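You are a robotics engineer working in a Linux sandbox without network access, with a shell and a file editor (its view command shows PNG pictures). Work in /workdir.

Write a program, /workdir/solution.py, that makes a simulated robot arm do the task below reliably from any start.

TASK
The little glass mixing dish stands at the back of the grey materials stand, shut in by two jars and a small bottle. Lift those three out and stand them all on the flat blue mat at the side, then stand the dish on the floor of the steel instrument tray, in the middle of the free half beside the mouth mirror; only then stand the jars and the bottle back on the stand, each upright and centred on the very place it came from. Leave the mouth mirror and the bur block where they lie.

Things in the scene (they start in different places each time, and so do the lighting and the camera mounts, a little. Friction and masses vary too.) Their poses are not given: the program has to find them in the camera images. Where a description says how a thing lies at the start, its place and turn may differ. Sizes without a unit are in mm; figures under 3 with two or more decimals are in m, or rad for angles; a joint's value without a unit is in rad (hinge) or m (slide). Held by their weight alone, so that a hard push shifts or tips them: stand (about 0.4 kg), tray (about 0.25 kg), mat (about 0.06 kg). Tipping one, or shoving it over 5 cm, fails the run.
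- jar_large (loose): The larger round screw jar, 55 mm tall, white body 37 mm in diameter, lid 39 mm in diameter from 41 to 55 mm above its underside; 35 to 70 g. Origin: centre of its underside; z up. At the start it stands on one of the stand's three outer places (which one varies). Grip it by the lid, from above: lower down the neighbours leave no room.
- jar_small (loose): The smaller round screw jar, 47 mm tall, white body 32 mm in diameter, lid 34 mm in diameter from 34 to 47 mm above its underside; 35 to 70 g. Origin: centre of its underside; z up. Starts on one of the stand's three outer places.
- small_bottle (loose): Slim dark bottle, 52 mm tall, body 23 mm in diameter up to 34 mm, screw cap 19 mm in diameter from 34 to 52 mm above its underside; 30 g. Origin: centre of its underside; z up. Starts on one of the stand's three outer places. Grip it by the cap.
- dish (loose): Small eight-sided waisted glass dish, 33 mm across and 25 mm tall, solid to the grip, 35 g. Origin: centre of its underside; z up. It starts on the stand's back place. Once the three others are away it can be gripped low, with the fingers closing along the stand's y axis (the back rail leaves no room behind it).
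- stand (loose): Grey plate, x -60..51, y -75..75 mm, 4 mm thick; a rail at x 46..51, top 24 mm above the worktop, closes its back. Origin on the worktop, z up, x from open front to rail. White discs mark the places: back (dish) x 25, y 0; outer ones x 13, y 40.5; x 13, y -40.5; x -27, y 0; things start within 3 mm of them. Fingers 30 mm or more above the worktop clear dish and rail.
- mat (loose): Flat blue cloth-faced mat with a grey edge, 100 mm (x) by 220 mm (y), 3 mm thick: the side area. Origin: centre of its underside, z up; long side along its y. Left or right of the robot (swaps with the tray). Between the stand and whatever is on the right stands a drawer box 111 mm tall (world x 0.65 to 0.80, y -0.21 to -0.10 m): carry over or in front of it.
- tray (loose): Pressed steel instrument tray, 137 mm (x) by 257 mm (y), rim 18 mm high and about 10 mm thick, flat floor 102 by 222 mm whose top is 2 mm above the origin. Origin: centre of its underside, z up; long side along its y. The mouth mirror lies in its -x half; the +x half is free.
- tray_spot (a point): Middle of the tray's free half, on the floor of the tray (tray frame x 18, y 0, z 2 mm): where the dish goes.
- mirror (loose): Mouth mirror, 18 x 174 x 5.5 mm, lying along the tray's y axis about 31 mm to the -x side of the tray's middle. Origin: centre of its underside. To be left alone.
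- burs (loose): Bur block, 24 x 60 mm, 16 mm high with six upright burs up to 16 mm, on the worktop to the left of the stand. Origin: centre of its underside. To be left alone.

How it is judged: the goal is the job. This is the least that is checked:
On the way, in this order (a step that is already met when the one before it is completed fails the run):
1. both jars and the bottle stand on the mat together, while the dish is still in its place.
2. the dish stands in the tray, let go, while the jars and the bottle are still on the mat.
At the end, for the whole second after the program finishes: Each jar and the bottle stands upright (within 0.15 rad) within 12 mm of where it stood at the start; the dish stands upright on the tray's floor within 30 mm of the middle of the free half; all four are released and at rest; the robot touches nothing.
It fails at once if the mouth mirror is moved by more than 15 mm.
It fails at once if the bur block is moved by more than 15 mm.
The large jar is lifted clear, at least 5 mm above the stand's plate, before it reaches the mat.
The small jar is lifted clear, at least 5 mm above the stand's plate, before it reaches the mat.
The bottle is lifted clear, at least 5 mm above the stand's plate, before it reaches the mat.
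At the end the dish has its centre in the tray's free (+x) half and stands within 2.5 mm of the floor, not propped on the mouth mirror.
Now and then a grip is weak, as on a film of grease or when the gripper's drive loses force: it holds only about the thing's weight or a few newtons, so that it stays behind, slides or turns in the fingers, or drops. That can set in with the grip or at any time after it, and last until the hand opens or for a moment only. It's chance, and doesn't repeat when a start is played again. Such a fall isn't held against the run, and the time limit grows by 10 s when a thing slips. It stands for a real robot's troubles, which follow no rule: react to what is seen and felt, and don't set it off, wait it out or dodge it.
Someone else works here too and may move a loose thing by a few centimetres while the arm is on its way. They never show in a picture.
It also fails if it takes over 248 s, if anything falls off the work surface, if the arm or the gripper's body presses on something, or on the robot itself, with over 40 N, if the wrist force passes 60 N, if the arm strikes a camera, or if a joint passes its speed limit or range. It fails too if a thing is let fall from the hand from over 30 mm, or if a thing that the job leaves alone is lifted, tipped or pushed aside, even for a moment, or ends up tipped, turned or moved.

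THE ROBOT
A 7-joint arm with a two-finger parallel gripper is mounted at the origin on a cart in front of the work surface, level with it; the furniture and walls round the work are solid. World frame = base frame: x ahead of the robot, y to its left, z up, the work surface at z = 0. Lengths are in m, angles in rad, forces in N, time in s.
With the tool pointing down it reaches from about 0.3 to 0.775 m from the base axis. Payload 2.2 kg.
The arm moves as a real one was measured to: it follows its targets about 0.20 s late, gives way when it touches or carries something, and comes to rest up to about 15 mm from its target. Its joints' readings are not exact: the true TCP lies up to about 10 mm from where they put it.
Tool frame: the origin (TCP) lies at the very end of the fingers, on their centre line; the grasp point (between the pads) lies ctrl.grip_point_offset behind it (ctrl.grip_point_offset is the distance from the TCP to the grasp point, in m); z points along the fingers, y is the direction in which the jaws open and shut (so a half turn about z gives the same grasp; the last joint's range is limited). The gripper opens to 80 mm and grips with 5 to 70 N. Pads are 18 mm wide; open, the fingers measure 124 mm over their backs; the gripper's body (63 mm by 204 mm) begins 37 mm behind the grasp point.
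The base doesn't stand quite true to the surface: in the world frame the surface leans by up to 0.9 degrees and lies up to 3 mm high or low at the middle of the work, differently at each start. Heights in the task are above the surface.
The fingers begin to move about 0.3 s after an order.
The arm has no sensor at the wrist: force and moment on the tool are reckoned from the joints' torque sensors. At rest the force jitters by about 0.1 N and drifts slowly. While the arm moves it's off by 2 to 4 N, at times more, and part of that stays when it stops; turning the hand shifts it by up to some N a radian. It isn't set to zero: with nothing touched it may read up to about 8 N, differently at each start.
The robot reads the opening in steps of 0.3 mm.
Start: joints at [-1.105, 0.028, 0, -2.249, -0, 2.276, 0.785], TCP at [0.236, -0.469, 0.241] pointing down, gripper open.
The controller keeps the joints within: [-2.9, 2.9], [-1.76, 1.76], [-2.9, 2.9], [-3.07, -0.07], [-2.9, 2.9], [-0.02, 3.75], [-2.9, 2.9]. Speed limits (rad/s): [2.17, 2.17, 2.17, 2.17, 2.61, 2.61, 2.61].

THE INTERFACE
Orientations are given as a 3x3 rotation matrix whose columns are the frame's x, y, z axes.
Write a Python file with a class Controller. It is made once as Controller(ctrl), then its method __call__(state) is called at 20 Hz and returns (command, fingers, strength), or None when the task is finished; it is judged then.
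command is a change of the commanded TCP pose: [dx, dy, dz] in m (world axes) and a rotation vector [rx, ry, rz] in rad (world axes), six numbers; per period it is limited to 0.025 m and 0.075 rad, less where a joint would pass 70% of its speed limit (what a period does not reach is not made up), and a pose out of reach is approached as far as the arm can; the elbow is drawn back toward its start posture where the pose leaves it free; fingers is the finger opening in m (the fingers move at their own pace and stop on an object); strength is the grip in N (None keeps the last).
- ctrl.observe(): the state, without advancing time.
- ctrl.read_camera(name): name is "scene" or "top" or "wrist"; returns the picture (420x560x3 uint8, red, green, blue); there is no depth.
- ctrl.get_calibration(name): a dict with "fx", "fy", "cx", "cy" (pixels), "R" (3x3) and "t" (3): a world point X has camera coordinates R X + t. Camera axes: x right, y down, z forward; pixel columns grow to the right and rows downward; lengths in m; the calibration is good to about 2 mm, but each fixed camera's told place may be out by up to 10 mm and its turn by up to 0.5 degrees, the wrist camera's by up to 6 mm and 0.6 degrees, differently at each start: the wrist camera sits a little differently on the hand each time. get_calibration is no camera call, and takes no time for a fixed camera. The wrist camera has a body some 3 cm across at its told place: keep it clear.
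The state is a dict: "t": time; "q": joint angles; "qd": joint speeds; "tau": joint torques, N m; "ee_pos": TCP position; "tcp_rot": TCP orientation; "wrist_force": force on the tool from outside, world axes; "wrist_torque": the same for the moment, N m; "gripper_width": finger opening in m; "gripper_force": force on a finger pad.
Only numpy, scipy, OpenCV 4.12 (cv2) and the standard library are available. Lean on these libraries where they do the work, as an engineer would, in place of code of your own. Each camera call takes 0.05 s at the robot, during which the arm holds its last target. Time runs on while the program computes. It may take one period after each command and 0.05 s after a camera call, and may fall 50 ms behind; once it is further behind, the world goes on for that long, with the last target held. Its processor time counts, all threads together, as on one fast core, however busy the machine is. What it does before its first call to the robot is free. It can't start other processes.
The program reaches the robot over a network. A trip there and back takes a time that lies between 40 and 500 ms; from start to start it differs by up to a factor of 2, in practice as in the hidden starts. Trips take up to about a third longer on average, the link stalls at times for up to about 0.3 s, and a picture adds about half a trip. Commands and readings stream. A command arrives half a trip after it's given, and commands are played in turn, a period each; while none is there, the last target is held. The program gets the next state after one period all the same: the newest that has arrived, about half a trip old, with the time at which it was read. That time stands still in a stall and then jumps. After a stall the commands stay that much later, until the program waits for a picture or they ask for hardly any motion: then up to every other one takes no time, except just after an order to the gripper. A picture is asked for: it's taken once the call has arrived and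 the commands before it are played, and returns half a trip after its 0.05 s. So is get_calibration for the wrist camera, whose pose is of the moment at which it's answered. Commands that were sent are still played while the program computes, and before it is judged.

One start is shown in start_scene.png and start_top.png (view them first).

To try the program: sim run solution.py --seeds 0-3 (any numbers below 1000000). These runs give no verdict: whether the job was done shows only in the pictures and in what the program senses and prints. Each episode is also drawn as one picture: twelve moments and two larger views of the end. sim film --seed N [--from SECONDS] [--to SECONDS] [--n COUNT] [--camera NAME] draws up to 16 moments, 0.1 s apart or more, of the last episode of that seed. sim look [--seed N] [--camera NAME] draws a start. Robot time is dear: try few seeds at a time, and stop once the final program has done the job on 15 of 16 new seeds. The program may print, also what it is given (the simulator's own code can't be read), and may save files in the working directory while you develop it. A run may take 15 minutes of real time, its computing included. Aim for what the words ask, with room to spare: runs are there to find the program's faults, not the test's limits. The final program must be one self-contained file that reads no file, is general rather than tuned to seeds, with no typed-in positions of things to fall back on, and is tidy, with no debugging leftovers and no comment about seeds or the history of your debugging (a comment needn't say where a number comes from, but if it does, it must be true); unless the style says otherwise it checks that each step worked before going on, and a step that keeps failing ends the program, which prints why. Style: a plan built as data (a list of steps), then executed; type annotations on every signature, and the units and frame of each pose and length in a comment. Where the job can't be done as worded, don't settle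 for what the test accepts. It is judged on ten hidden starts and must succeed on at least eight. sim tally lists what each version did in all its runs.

```bash
cd /workdir; ls -la; sim --help; nproc; python3 -V
```

View /workdir/start_scene.png

View /workdir/start_top.png

```text
total 668
drwxr-xr-x  3 agent agent   4096 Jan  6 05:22 .
drwxr-xr-x 23 root  root    4096 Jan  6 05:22 ..
drwxr-xr-x  2 agent agent   4096 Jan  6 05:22 pics
-rw-r--r--  1 agent agent 395821 Jan  1  1970 start_scene.png
-rw-r--r--  1 agent agent 273691 Jan  1  1970 start_top.png
usage: sim [-h] {run,look,film,tally} ...

positional arguments:
  {run,look,film,tally}

options:
  -h, --help            show this help message and exit
4
Python 3.13.15
```

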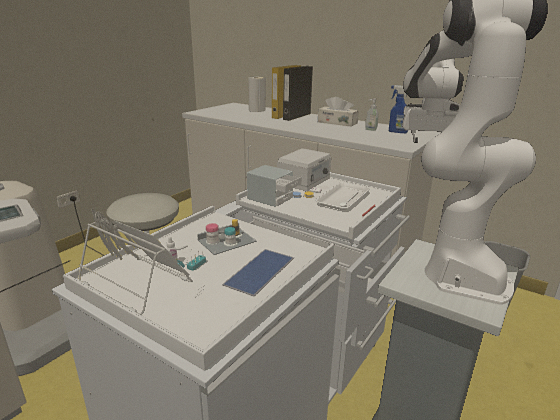

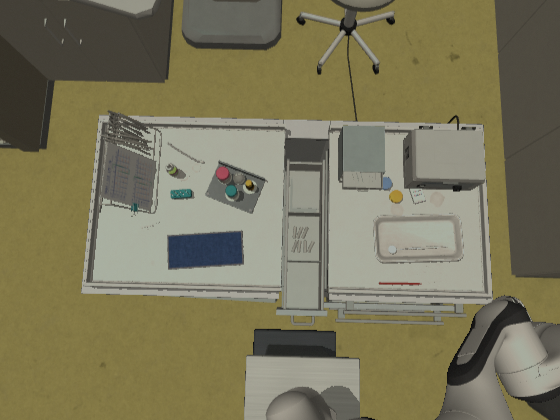

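```bash
cd /workdir; for c in run look film tally; do sim $c --help; done; ls pics; sim tally; python3 -c "
import cv2
a=cv2.imread('start_top.png');print(a.shape)
cv2.imwrite('/tmp/a.png',cv2.resize(a[100:320,70:510],None,fx=3.5,fy=3.5,interpolation=cv2.INTER_CUBIC))"
```

View /tmp/a.png

```text
usage: sim run [-h] [--seeds SEEDS] [--film] program

positional arguments:
  program

options:
  -h, --help     show this help message and exit
  --seeds SEEDS
  --film
usage: sim look [-h] [--seed SEED] [--camera CAMERA]

options:
  -h, --help       show this help message and exit
  --seed SEED
  --camera CAMERA
usage: sim film [-h] [--seed SEED] [--from START] [--to STOP] [--n N]
                [--camera CAMERA]

options:
  -h, --help       show this help message and exit
  --seed SEED
  --from START
  --to STOP
  --n N
  --camera CAMERA
usage: sim tally [-h] [program]

positional arguments:
  program

options:
  -h, --help  show this help message and exit
no runs yet
(420, 560, 3)
```

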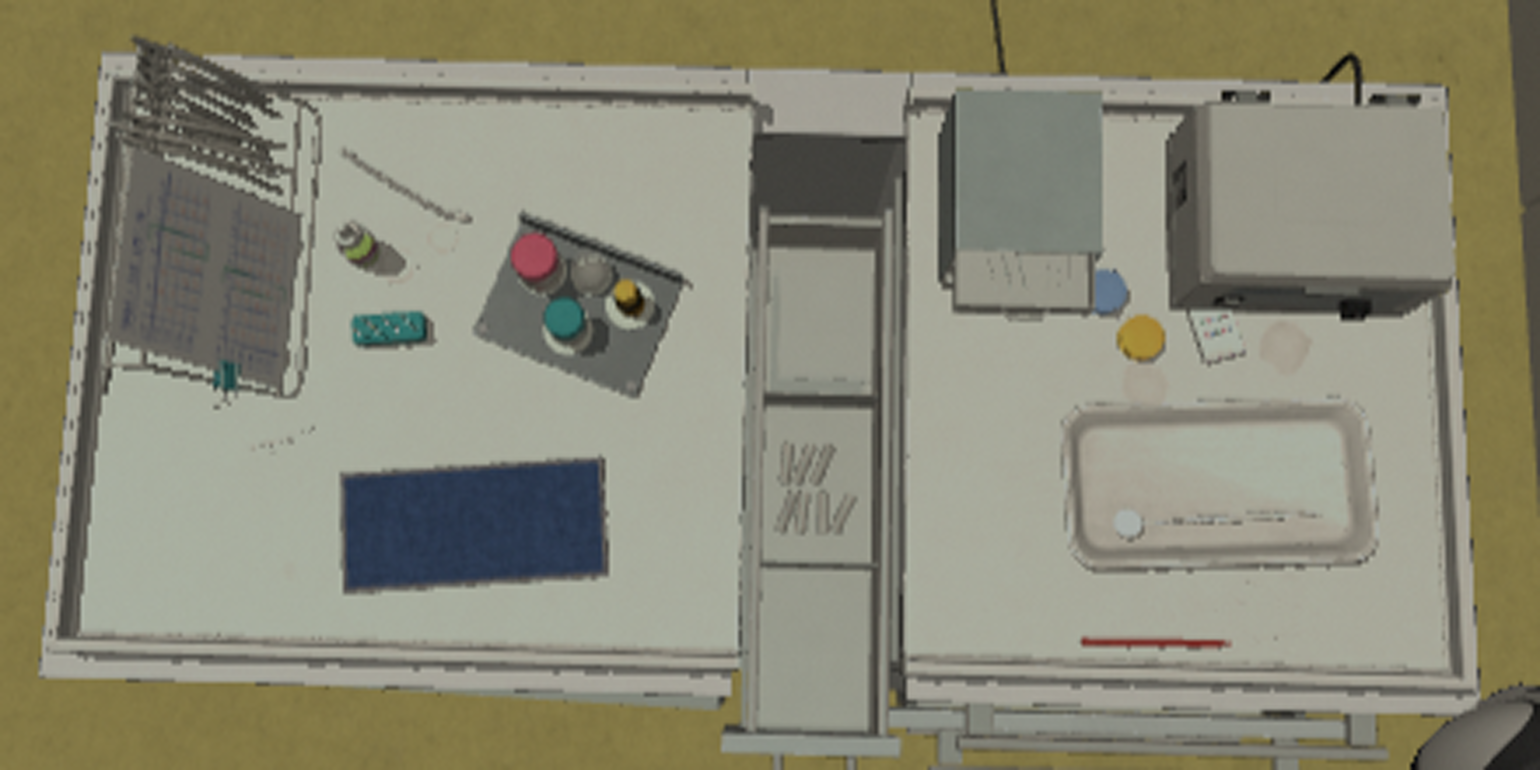

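```bash
cd /workdir; for s in 1 2 3 4 5 6 7 8; do sim look --seed $s --camera top; done; sim look --seed 1 --camera wrist; ls pics
```

```text
picture: /workdir/pics/look_1.png
picture: /workdir/pics/look_2.png
picture: /workdir/pics/look_3.png
picture: /workdir/pics/look_4.png
picture: /workdir/pics/look_5.png
picture: /workdir/pics/look_6.png
picture: /workdir/pics/look_7.png
picture: /workdir/pics/look_8.png
picture: /workdir/pics/look_9.png
look_1.png
look_2.png
look_3.png
look_4.png
look_5.png
look_6.png
look_7.png
look_8.png
look_9.png
```

```bash
cd /workdir; python3 -c "
import cv2,numpy as np
ims=[cv2.imread(f'pics/look_{i}.png') for i in range(1,9)]
print(ims[0].shape)
ims=[cv2.resize(a[90:330,50:530],None,fx=2,fy=2,interpolation=cv2.INTER_CUBIC) for a in ims]
cv2.imwrite('/tmp/a.png',np.vstack([np.hstack(ims[i:i+2]) for i in range(0,8,2)]))"
```

View /tmp/a.png

View /workdir/pics/look_9.png

```text
(420, 560, 3)
```

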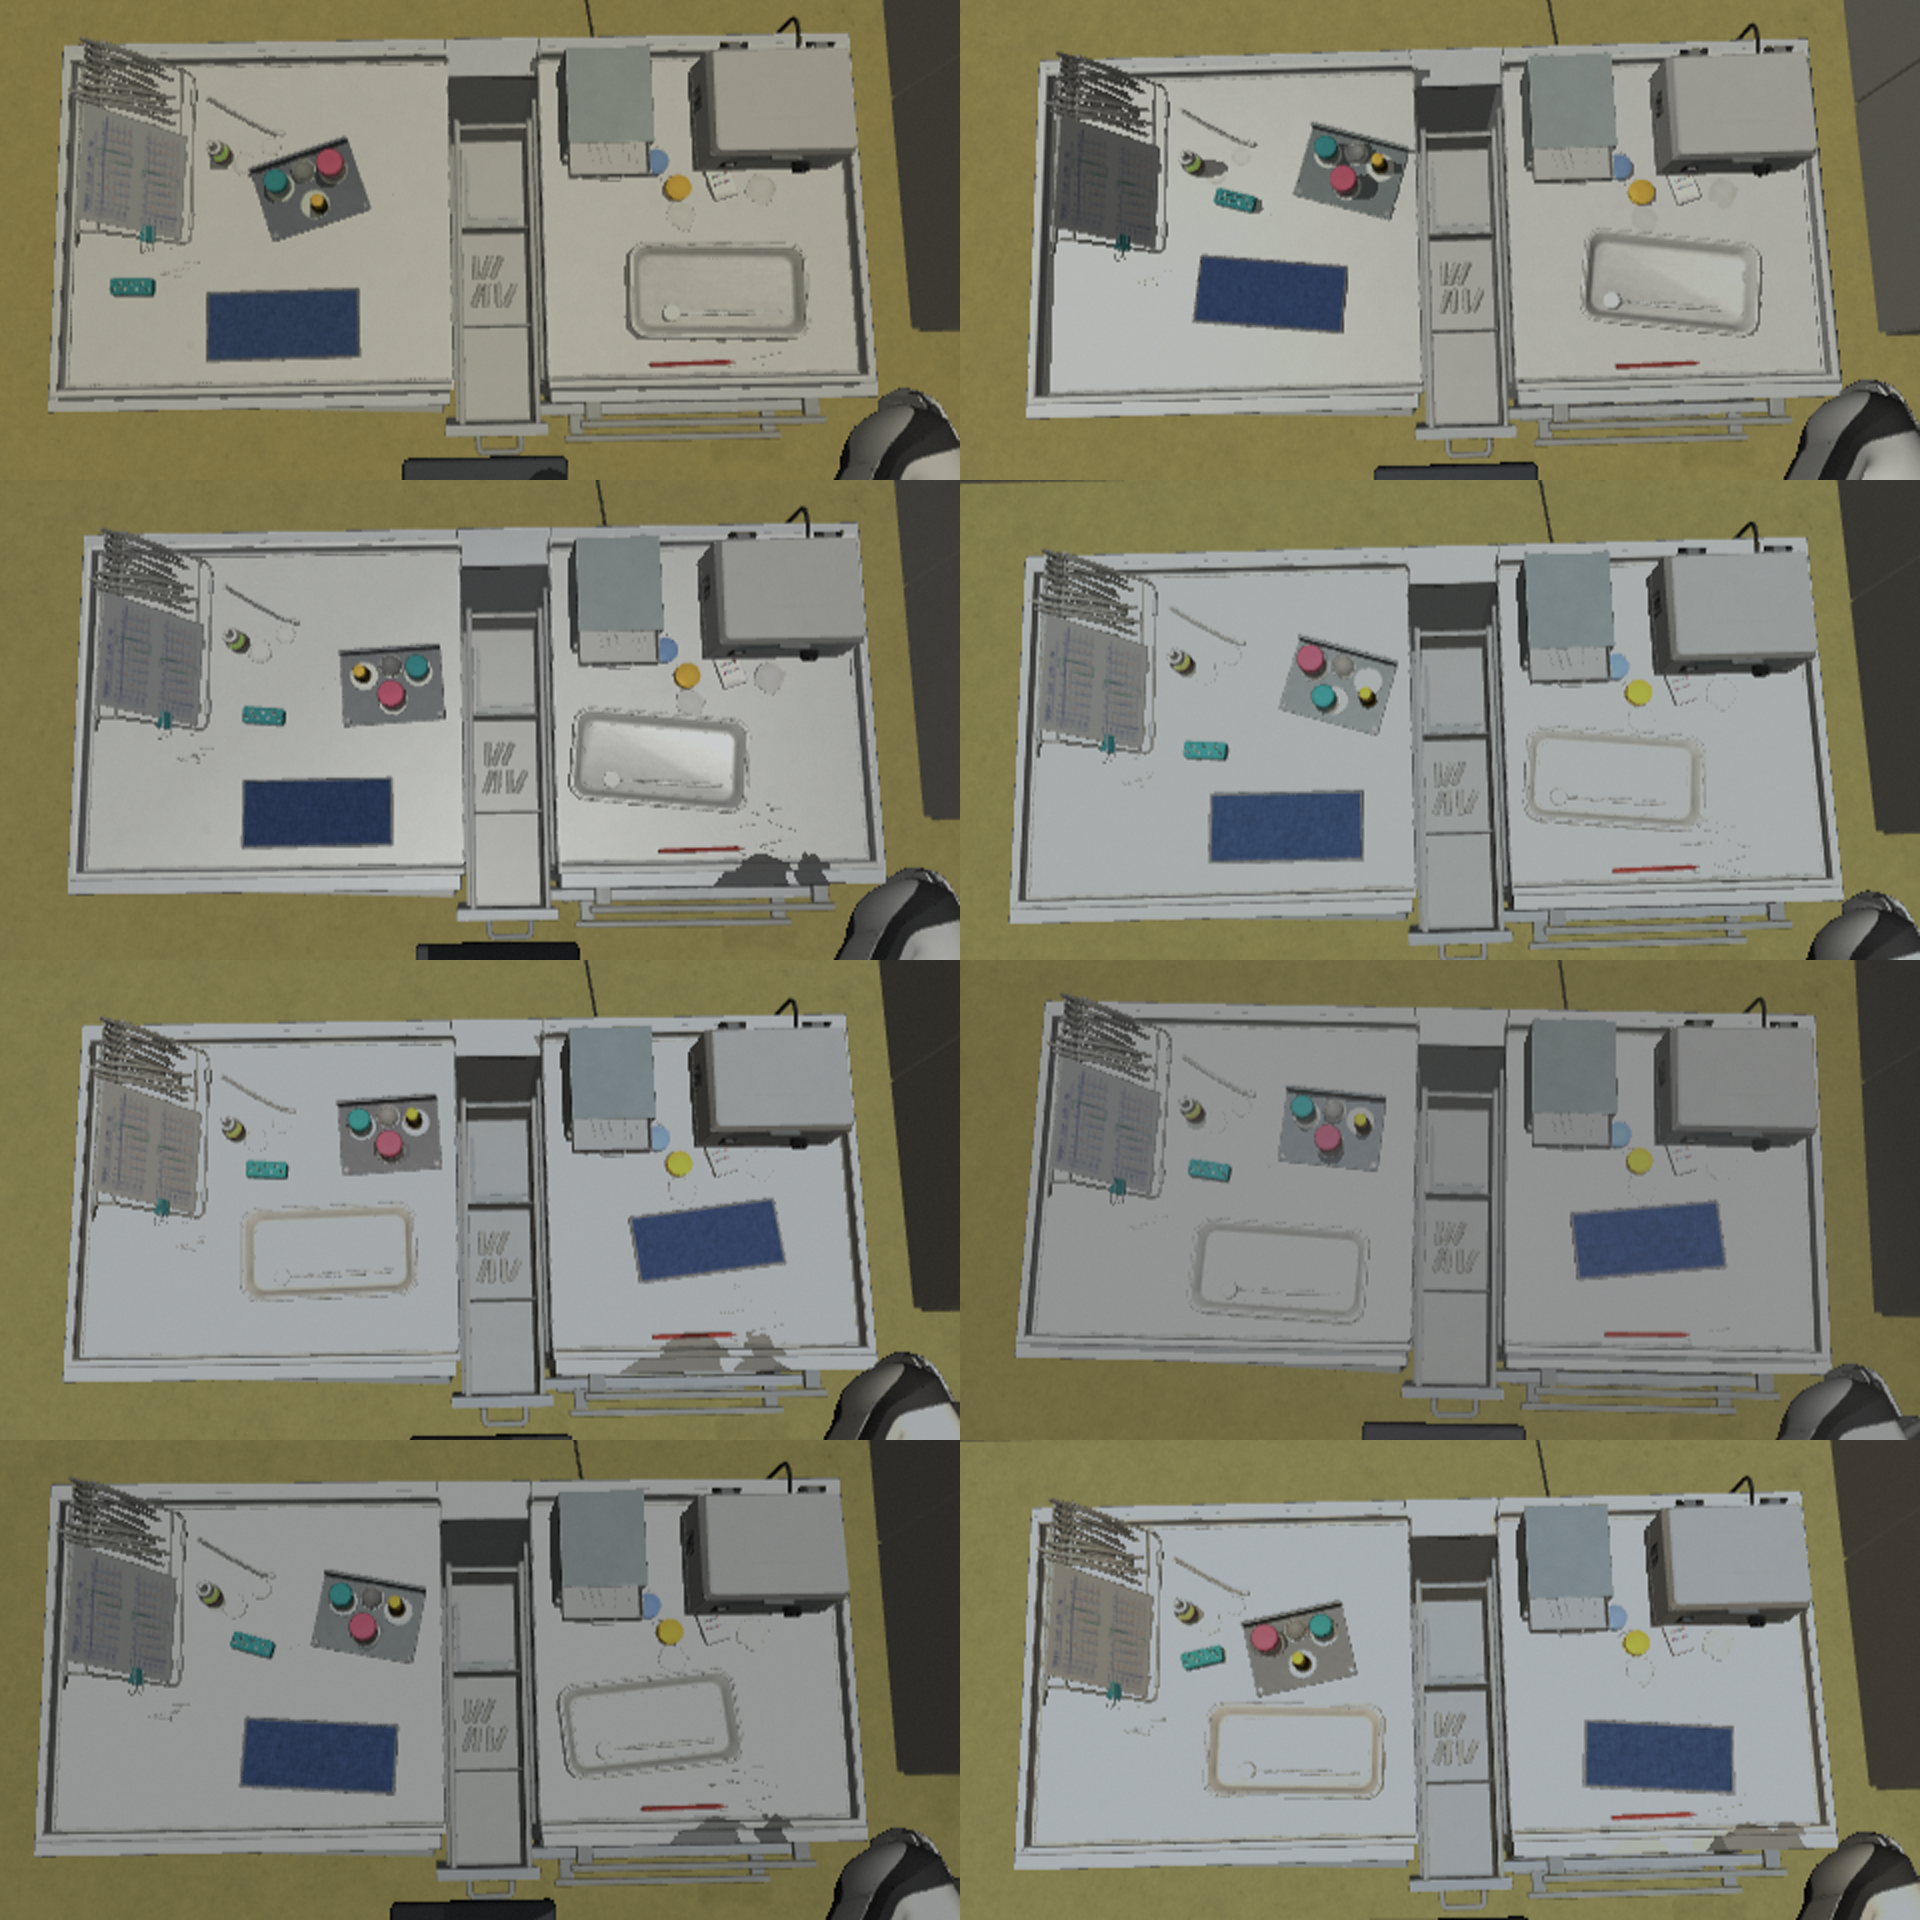

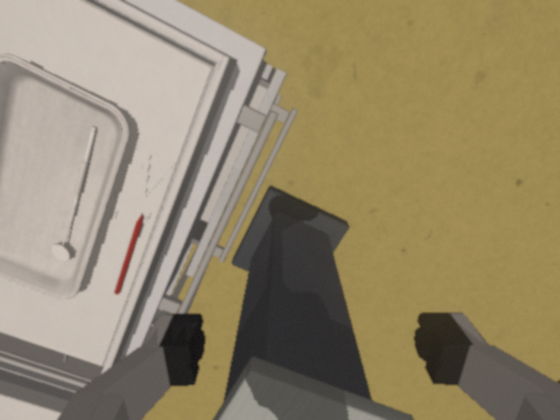

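```bash
cd /workdir; python3 -c "
import cv2,numpy as np
ims=[cv2.imread(f'pics/look_{i}.png') for i in range(1,9)]
ims=[cv2.resize(a[130:230,170:290],None,fx=4,fy=4,interpolation=cv2.INTER_CUBIC) for a in ims]
cv2.imwrite('/tmp/a.png',np.vstack([np.hstack(ims[i:i+4]) for i in range(0,8,4)]))"
cat > probe.py <<'E'
import numpy as np, pickle
class Controller:
    def __init__(s,ctrl):
        s.c=ctrl; s.n=0
        print(ctrl.grip_point_offset, [a for a in dir(ctrl) if not a.startswith('_')])
        print(ctrl.observe())
        for n in ['top','scene','wrist']:
            k=ctrl.get_calibration(n); print(n,k, -np.array(k['R']).T@k['t'])
            print(ctrl.observe()['t'])
    def __call__(s,st):
        print(st['t']); s.n+=1
        if s.n>5: return None
        return np.zeros(6),0.08,None
E
sim run probe.py --seeds 4
```

View /tmp/a.png

```text
seed 4: ran (2.0 s)
  peaks (forces smoothed over 0.04 s; joint_speed as a share of its limit): {'wrist_N': 0.06, 'joint_speed': 0.0}
  printed:
    0.0088 ['IKError', 'get_calibration', 'grip_point_offset', 'observe', 'read_camera']
    {'t': 0.0, 'q': array([-1.10509700e+00,  2.80076362e-02,  1.45868875e-04, -2.24813666e+00,
            3.40969221e-06,  2.27637330e+00,  7.85388544e-01]), 'qd': array([-5.25453255e-04, -4.35358791e-04, -7.94620314e-04,  7.35942731e-04,
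            7.35096474e-04, -3.40061076e-04, -1.74266408e-07]), 'tau': array([  2.94326609, -29.84099779,   2.99129295,  21.82146242,
             1.36493841,   2.71742538,   0.16228503]), 'ee_pos': array([ 0.23591975, -0.46925696,  0.2412535 ]), 'tcp_rot': array([[ 4.49183620e-01, -8.93439457e-01,  1.08834681e-04],
           [-8.93439434e-01, -4.49183633e-01, -2.01606046e-04],
           [ 2.29009553e-04, -6.67906223e-06, -9.99999974e-01]]), 'wrist_force': array([-5.6038951 , -1.34715433, -1.19015141]), 'wrist_torque': array([-0.2281119 ,  0.78141373,  0.24959728]), 'gripper_force': 0.0, 'gripper_width': 0.08061900000000001}
    top {'fx': 462.29836354429733, 'fy': 462.29836354429733, 'cx': 279.4937210677532, 'cy': 211.2450270224358, 'R': array([[-0.03518296, -0.99936214,  0.00612088],
           [-0.98722775,  0.03380221, -0.15568807],
           [ 0.15538186, -0.01152027, -0.98778731]]), 't': array([0.07660821, 0.56207452, 1.25722157])} [0.36224145 0.07204351 1.32890689]
    0.0
    scene {'fx': 413.24285783237667, 'fy': 413.24285783237667, 'cx': 281.3890513284533, 'cy': 213.71409556959736, 'R': array([[-0.82257263, -0.56837624,  0.01796439],
           [-0.2634131 ,  0.35284246, -0.89783948],
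           [ 0.50397203, -0.74327024, -0.43995629]]), 't': array([0.4979667 , 0.15560501, 1.15329624])} [-0.13062687  1.08533916  0.63816259]
    0.0
    wrist {'fx': 309.6230713617975, 'fy': 309.6230713617975, 'cx': 279.11352999305217, 'cy': 206.85052219643086, 'R': array([[-0.89342776, -0.44920563,  0.00106527],
           [-0.41491392,  0.82612891,  0.38125775],
           [-0.17214318,  0.34018426, -0.92446817]]), 't': array([0.01348134, 0.43822374, 0.53905623])} [ 0.28666458 -0.53935185  0.33124976]
    0.1583
    0.1583
    0.2083
    0.225
    0.275
    0.3417
    0.3917
seed 4 drawn, picture: /workdir/pics/film_1_4.png
1 run
```

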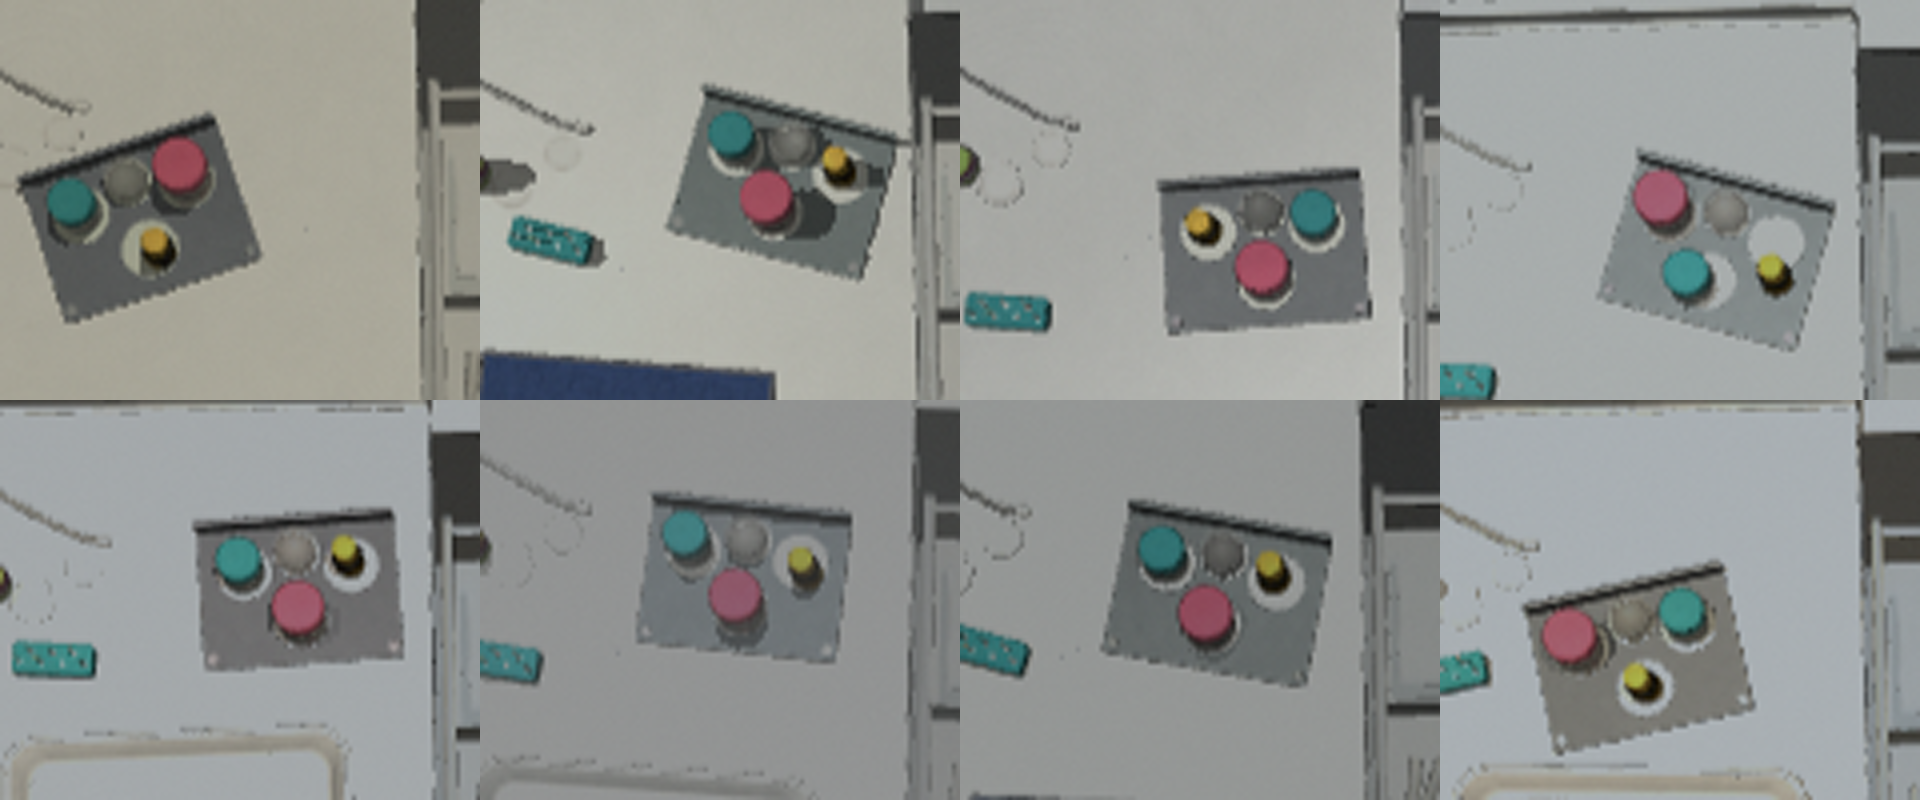

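```bash
cd /workdir; mkdir -p dev data; mv probe.py dev/probe0.py; cat > dev/probe1.py <<'E'
import numpy as np, pickle, cv2, time, os
from scipy.spatial.transform import Rotation as Ro
def down(y): return np.array([[np.cos(y),np.sin(y),0],[np.sin(y),-np.cos(y),0],[0,0,-1.]])
def plane(k,uv,z):
    R=np.array(k['R']);c=-R.T@k['t'];d=R.T@np.array([(uv[0]-k['cx'])/k['fx'],(uv[1]-k['cy'])/k['fy'],1]);return c+d*(z-c[2])/d[2]
class Controller:
    def __init__(s,ctrl):
        s.c=ctrl; s.st=ctrl.observe(); s.p=s.st['ee_pos'].copy(); s.R=s.st['tcp_rot'].copy(); s.w=0.08
        s.log=[]; s.pics=[]; s.g=s.run()
    def snap(s,n,tag):
        t0=s.c.observe()['t'];im=s.c.read_camera(n); st=s.c.observe(); k=s.c.get_calibration(n); s.pics.append(dict(cam=n,tag=tag,im=im,k=k,st=st)); print(tag,t0,st['t'],np.round(st['ee_pos']-s.p,4)); return im,k
    def move(s,p,y,v=0.3):
        p=np.array(p,float);d=p-s.p; r=Ro.from_matrix(down(y)@s.R.T).as_rotvec()
        T=max(np.linalg.norm(d)/v*1.5,np.linalg.norm(r)/1.0*1.5,0.6); n=int(T/0.05)
        u=np.linspace(0,1,n+1); u=u*u*(3-2*u)
        for a in np.diff(u):
            s.p=s.p+d*a; s.R=Ro.from_rotvec(r*a).as_matrix()@s.R
            yield np.r_[d*a,r*a]
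        yield from s.wait(1.2)
    def wait(s,T):
        for i in range(int(T/0.05)): yield np.zeros(6)
    def run(s):
        im,k=s.snap('top','top'); s.snap('scene','scene'); s.snap('wrist','start')
        h=cv2.cvtColor(im,cv2.COLOR_RGB2HSV)
        def big(m,z):
            m[:120]=0;m[290:]=0
            n,l,stt,c=cv2.connectedComponentsWithStats(cv2.morphologyEx(m.astype(np.uint8),cv2.MORPH_OPEN,np.ones((5,5))));i=1+np.argmax(stt[1:,4]);return plane(k,c[i],z)
        red=big((h[...,0]>165)&(h[...,1]>90),0.059); mat=big((abs(h[...,0].astype(int)-112)<8)&(h[...,1]>110),0.003)
        print(red,mat)
        tray=np.array([0.47,-0.3 if mat[1]>0 else 0.25,0])
        yield from s.move([0.42,-0.3,0.22],0)
        s.snap('wrist','right')
        yield from s.move([0.45,-0.02,0.2],0)
        s.snap('wrist','gap')
        yield from s.move([0.42,0.25,0.2],0)
        s.snap('wrist','left')
        for dx,z,y in [(-0.04,0.18,0),(-0.02,0.11,0),(0,0.085,0),(0,0.085,1.2),(0,0.085,-1.0)]:
            yield from s.move([red[0]+dx,red[1],z],y)
            s.snap('wrist',f'red{z}_{y}')
        yield from s.move([red[0]-0.05,red[1],0.13],0)
        for w in (0.06,0.04,0.02,0.0):
            s.w=w; yield from s.wait(1.2); s.snap('wrist',f'w{w}')
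        s.snap('top','top2')
        n=len(os.listdir('data'))
        pickle.dump((s.log,s.pics),open(f'data/p1_{n}_{int(red[0]*1e4)}.pkl','wb'))
    def __call__(s,st):
        s.st=st
        c=next(s.g,None)
        if c is None: return None
        s.log.append((st,s.p.copy(),s.R.copy(),s.w))
        return c,s.w,20
E
sim run dev/probe1.py --seeds 4-5; ls data
```

```text
seed 4: ran (40.75 s)
  peaks (forces smoothed over 0.04 s; joint_speed as a share of its limit): {'wrist_N': 1.24, 'joint_speed': 0.4}
  printed:
    top 0.0 0.2917 [-0. -0.  0.]
    scene 0.2917 0.825 [-0.  0. -0.]
    start 0.825 1.275 [0. 0. 0.]
    [0.65862131 0.20816027 0.059     ] [0.42882518 0.25213242 0.003     ]
    right 4.275 4.9583 [-0.0014  0.004   0.0008]
    gap 7.8 8.3 [ 0.0036 -0.0013 -0.0025]
    left 11.0833 11.5 [-0.004  -0.0019 -0.0012]
    red0.18_0 13.95 14.4917 [-0.0027 -0.0005 -0.0024]
    red0.11_0 16.4417 16.975 [-0.0047 -0.0023 -0.0009]
    red0.085_0 18.9 19.375 [-0.0052 -0.0032  0.0004]
    red0.085_1.2 22.5417 23.0333 [-0.0042 -0.0034  0.0001]
    red0.085_-1.0 27.725 28.2167 [-0.0048 -0.0005 -0.003 ]
    w0.06 32.25 32.8417 [ 0.0049  0.0011 -0.0058]
    w0.04 34.2333 34.85 [ 0.0052  0.0004 -0.0058]
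    w0.02 36.2667 36.675 [ 0.0053 -0.0001 -0.0058]
    w0.0 38.2083 38.65 [ 0.0054 -0.0003 -0.0058]
    top2 38.9 39.3167 [ 0.0054 -0.0003 -0.0058]
seed 5: ran (42.86 s)
  peaks (forces smoothed over 0.04 s; joint_speed as a share of its limit): {'wrist_N': 1.27, 'joint_speed': 0.36}
  printed:
    top 0.0 0.4917 [-0. -0.  0.]
    scene 0.4917 1.0 [ 0. -0.  0.]
    start 1.0 1.5167 [-0. -0.  0.]
    [0.63972214 0.16121921 0.059     ] [ 0.49675215 -0.30045577  0.003     ]
    right 4.6167 5.2583 [-0.0014  0.0039  0.0008]
    gap 8.1 8.7333 [ 0.0036 -0.0014 -0.0026]
    left 11.6833 12.2833 [-0.0041 -0.0019 -0.0012]
    red0.18_0 14.775 15.3833 [-0.0028  0.0003 -0.0023]
    red0.11_0 17.4417 18.05 [-0.0046 -0.0009 -0.0013]
    red0.085_0 20.0667 20.575 [-0.0059 -0.0017  0.0005]
    red0.085_1.2 23.7917 24.3917 [-0.0047 -0.003   0.0003]
    red0.085_-1.0 29.0583 29.7333 [-0.0051 -0.0003 -0.0027]
    w0.06 33.875 34.45 [ 0.0055  0.0015 -0.0061]
    w0.04 35.9917 36.4 [ 0.0056  0.0009 -0.0061]
    w0.02 37.9 38.5167 [ 0.0057  0.0006 -0.0061]
    w0.0 40.0667 40.575 [ 0.0058  0.0003 -0.0061]
    top2 40.9 41.3917 [ 0.0058  0.0003 -0.0061]
seed 4 drawn, picture: /workdir/pics/film_3_4.png
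seed 5 drawn, picture: /workdir/pics/film_3_5.png
2 run
p1_0_6586.pkl
p1_1_6397.pkl
```

```bash
cd /workdir; python3 -c "
import cv2,numpy as np,pickle,glob
for j,f in enumerate(sorted(glob.glob('data/p1*'))):
    log,p=pickle.load(open(f,'rb'))
    ims=[x['im'][...,::-1] for x in p if x['cam']=='wrist'][1:]
    cv2.imwrite(f'/tmp/a{j}.png',np.vstack([np.hstack(ims[i:i+3]) for i in range(0,12,3)]))
    for x in p:
        if x['cam']=='wrist':
            k=x['k'];s=x['st'];c=-k['R'].T@k['t'];print(x['tag'],np.round(s['tcp_rot'].T@(c-s['ee_pos'])*1e3,2),np.round((k['R']@s['tcp_rot']).ravel(),4),k['fx'],k['cx'],k['cy'],s['gripper_width'])
"
```

View /tmp/a0.png

View /tmp/a1.png

```text
start [ 85.44 -13.85 -89.97] [ 0.000e+00  1.000e+00 -1.100e-03 -9.244e-01 -4.000e-04 -3.815e-01
 -3.815e-01  1.000e-03  9.244e-01] 309.6230713617975 279.11352999305217 206.85052219643086 0.08061900000000001
right [ 85.46 -13.89 -89.97] [ 1.000e-04  1.000e+00 -1.100e-03 -9.244e-01 -3.000e-04 -3.815e-01
 -3.815e-01  1.100e-03  9.244e-01] 309.6230713617975 279.11352999305217 206.85052219643086 0.079921
gap [ 85.44 -13.94 -90.  ] [-1.000e-04  1.000e+00 -8.000e-04 -9.244e-01 -4.000e-04 -3.814e-01
 -3.814e-01  7.000e-04  9.244e-01] 309.6230713617975 279.11352999305217 206.85052219643086 0.079921
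left [ 85.39 -13.97 -89.98] [ 2.000e-04  1.000e+00 -1.000e-03 -9.244e-01 -2.000e-04 -3.815e-01
 -3.815e-01  1.000e-03  9.244e-01] 309.6230713617975 279.11352999305217 206.85052219643086 0.079921
red0.18_0 [ 85.45 -13.9  -90.  ] [ 2.000e-04  1.000e+00 -1.400e-03 -9.244e-01 -3.000e-04 -3.813e-01
 -3.813e-01  1.400e-03  9.244e-01] 309.6230713617975 279.11352999305217 206.85052219643086 0.079921
red0.11_0 [ 85.44 -13.87 -89.97] [ 1.000e-04  1.000e+00 -1.200e-03 -9.244e-01 -3.000e-04 -3.814e-01
 -3.814e-01  1.200e-03  9.244e-01] 309.6230713617975 279.11352999305217 206.85052219643086 0.079921
red0.085_0 [ 85.44 -13.85 -89.98] [ 1.000e-04  1.000e+00 -1.200e-03 -9.244e-01 -4.000e-04 -3.814e-01
 -3.814e-01  1.100e-03  9.244e-01] 309.6230713617975 279.11352999305217 206.85052219643086 0.079921
red0.085_1.2 [ 85.45 -13.81 -89.99] [ 2.000e-04  1.000e+00 -1.300e-03 -9.243e-01 -3.000e-04 -3.816e-01
 -3.816e-01  1.300e-03  9.243e-01] 309.6230713617975 279.11352999305217 206.85052219643086 0.079921
red0.085_-1.0 [ 85.56 -13.91 -90.  ] [-1.000e-04  1.000e+00 -9.000e-04 -9.243e-01 -5.000e-04 -3.817e-01
 -3.817e-01  8.000e-04  9.243e-01] 309.6230713617975 279.11352999305217 206.85052219643086 0.079921
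w0.06 [ 85.45 -13.85 -89.99] [ 1.000e-04  1.000e+00 -1.200e-03 -9.244e-01 -3.000e-04 -3.814e-01
 -3.814e-01  1.200e-03  9.244e-01] 309.6230713617975 279.11352999305217 206.85052219643086 0.060028000000000005
w0.04 [ 85.43 -13.88 -89.98] [ 1.000e-04  1.000e+00 -1.300e-03 -9.244e-01 -4.000e-04 -3.814e-01
 -3.814e-01  1.200e-03  9.244e-01] 309.6230713617975 279.11352999305217 206.85052219643086 0.040135000000000004
w0.02 [ 85.44 -13.87 -89.98] [ 1.000e-04  1.000e+00 -1.200e-03 -9.244e-01 -4.000e-04 -3.814e-01
 -3.814e-01  1.200e-03  9.244e-01] 309.6230713617975 279.11352999305217 206.85052219643086 0.019893
w0.0 [ 85.44 -13.86 -89.98] [ 1.000e-04  1.000e+00 -1.100e-03 -9.244e-01 -4.000e-04 -3.814e-01
 -3.814e-01  1.100e-03  9.244e-01] 309.6230713617975 279.11352999305217 206.85052219643086 0.000349
start [ 85.45 -13.88 -89.97] [ 0.000e+00  1.000e+00 -1.100e-03 -9.244e-01 -4.000e-04 -3.815e-01
 -3.815e-01  1.000e-03  9.244e-01] 309.6230713617975 279.11352999305217 206.85052219643086 0.08061900000000001
right [ 85.45 -13.89 -89.96] [ 1.000e-04  1.000e+00 -1.100e-03 -9.244e-01 -3.000e-04 -3.815e-01
 -3.815e-01  1.100e-03  9.244e-01] 309.6230713617975 279.11352999305217 206.85052219643086 0.079921
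gap [ 85.45 -13.96 -90.  ] [-2.000e-04  1.000e+00 -7.000e-04 -9.244e-01 -4.000e-04 -3.814e-01
 -3.814e-01  6.000e-04  9.244e-01] 309.6230713617975 279.11352999305217 206.85052219643086 0.079921
left [ 85.46 -13.85 -89.97] [-0.000e+00  1.000e+00 -1.000e-03 -9.244e-01 -4.000e-04 -3.815e-01
 -3.815e-01  9.000e-04  9.244e-01] 309.6230713617975 279.11352999305217 206.85052219643086 0.079921
red0.18_0 [ 85.46 -13.86 -89.96] [ 1.000e-04  1.000e+00 -1.200e-03 -9.244e-01 -4.000e-04 -3.814e-01
 -3.814e-01  1.200e-03  9.244e-01] 309.6230713617975 279.11352999305217 206.85052219643086 0.079921
red0.11_0 [ 85.45 -13.87 -89.96] [ 1.000e-04  1.000e+00 -1.200e-03 -9.244e-01 -4.000e-04 -3.815e-01
 -3.815e-01  1.100e-03  9.244e-01] 309.6230713617975 279.11352999305217 206.85052219643086 0.079921
red0.085_0 [ 85.45 -13.89 -89.98] [ 1.000e-04  1.000e+00 -1.200e-03 -9.244e-01 -4.000e-04 -3.814e-01
 -3.814e-01  1.100e-03  9.244e-01] 309.6230713617975 279.11352999305217 206.85052219643086 0.079921
red0.085_1.2 [ 85.43 -13.83 -89.96] [ 3.000e-04  1.000e+00 -1.300e-03 -9.243e-01 -3.000e-04 -3.817e-01
 -3.817e-01  1.300e-03  9.243e-01] 309.6230713617975 279.11352999305217 206.85052219643086 0.079921
red0.085_-1.0 [ 85.51 -13.94 -89.99] [-1.000e-04  1.000e+00 -9.000e-04 -9.243e-01 -4.000e-04 -3.816e-01
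 -3.816e-01  8.000e-04  9.243e-01] 309.6230713617975 279.11352999305217 206.85052219643086 0.079921
w0.06 [ 85.44 -13.89 -89.96] [ 2.000e-04  1.000e+00 -1.300e-03 -9.244e-01 -3.000e-04 -3.814e-01
 -3.814e-01  1.200e-03  9.244e-01] 309.6230713617975 279.11352999305217 206.85052219643086 0.060028000000000005
w0.04 [ 85.45 -13.9  -89.98] [ 2.000e-04  1.000e+00 -1.400e-03 -9.244e-01 -3.000e-04 -3.814e-01
 -3.814e-01  1.400e-03  9.244e-01] 309.6230713617975 279.11352999305217 206.85052219643086 0.040135000000000004
w0.02 [ 85.46 -13.86 -89.97] [ 1.000e-04  1.000e+00 -1.100e-03 -9.244e-01 -4.000e-04 -3.814e-01
 -3.814e-01  1.100e-03  9.244e-01] 309.6230713617975 279.11352999305217 206.85052219643086 0.019893
w0.0 [ 85.45 -13.87 -89.97] [ 0.000e+00  1.000e+00 -1.100e-03 -9.244e-01 -4.000e-04 -3.814e-01
 -3.814e-01  1.100e-03  9.244e-01] 309.6230713617975 279.11352999305217 206.85052219643086 0.000349
```

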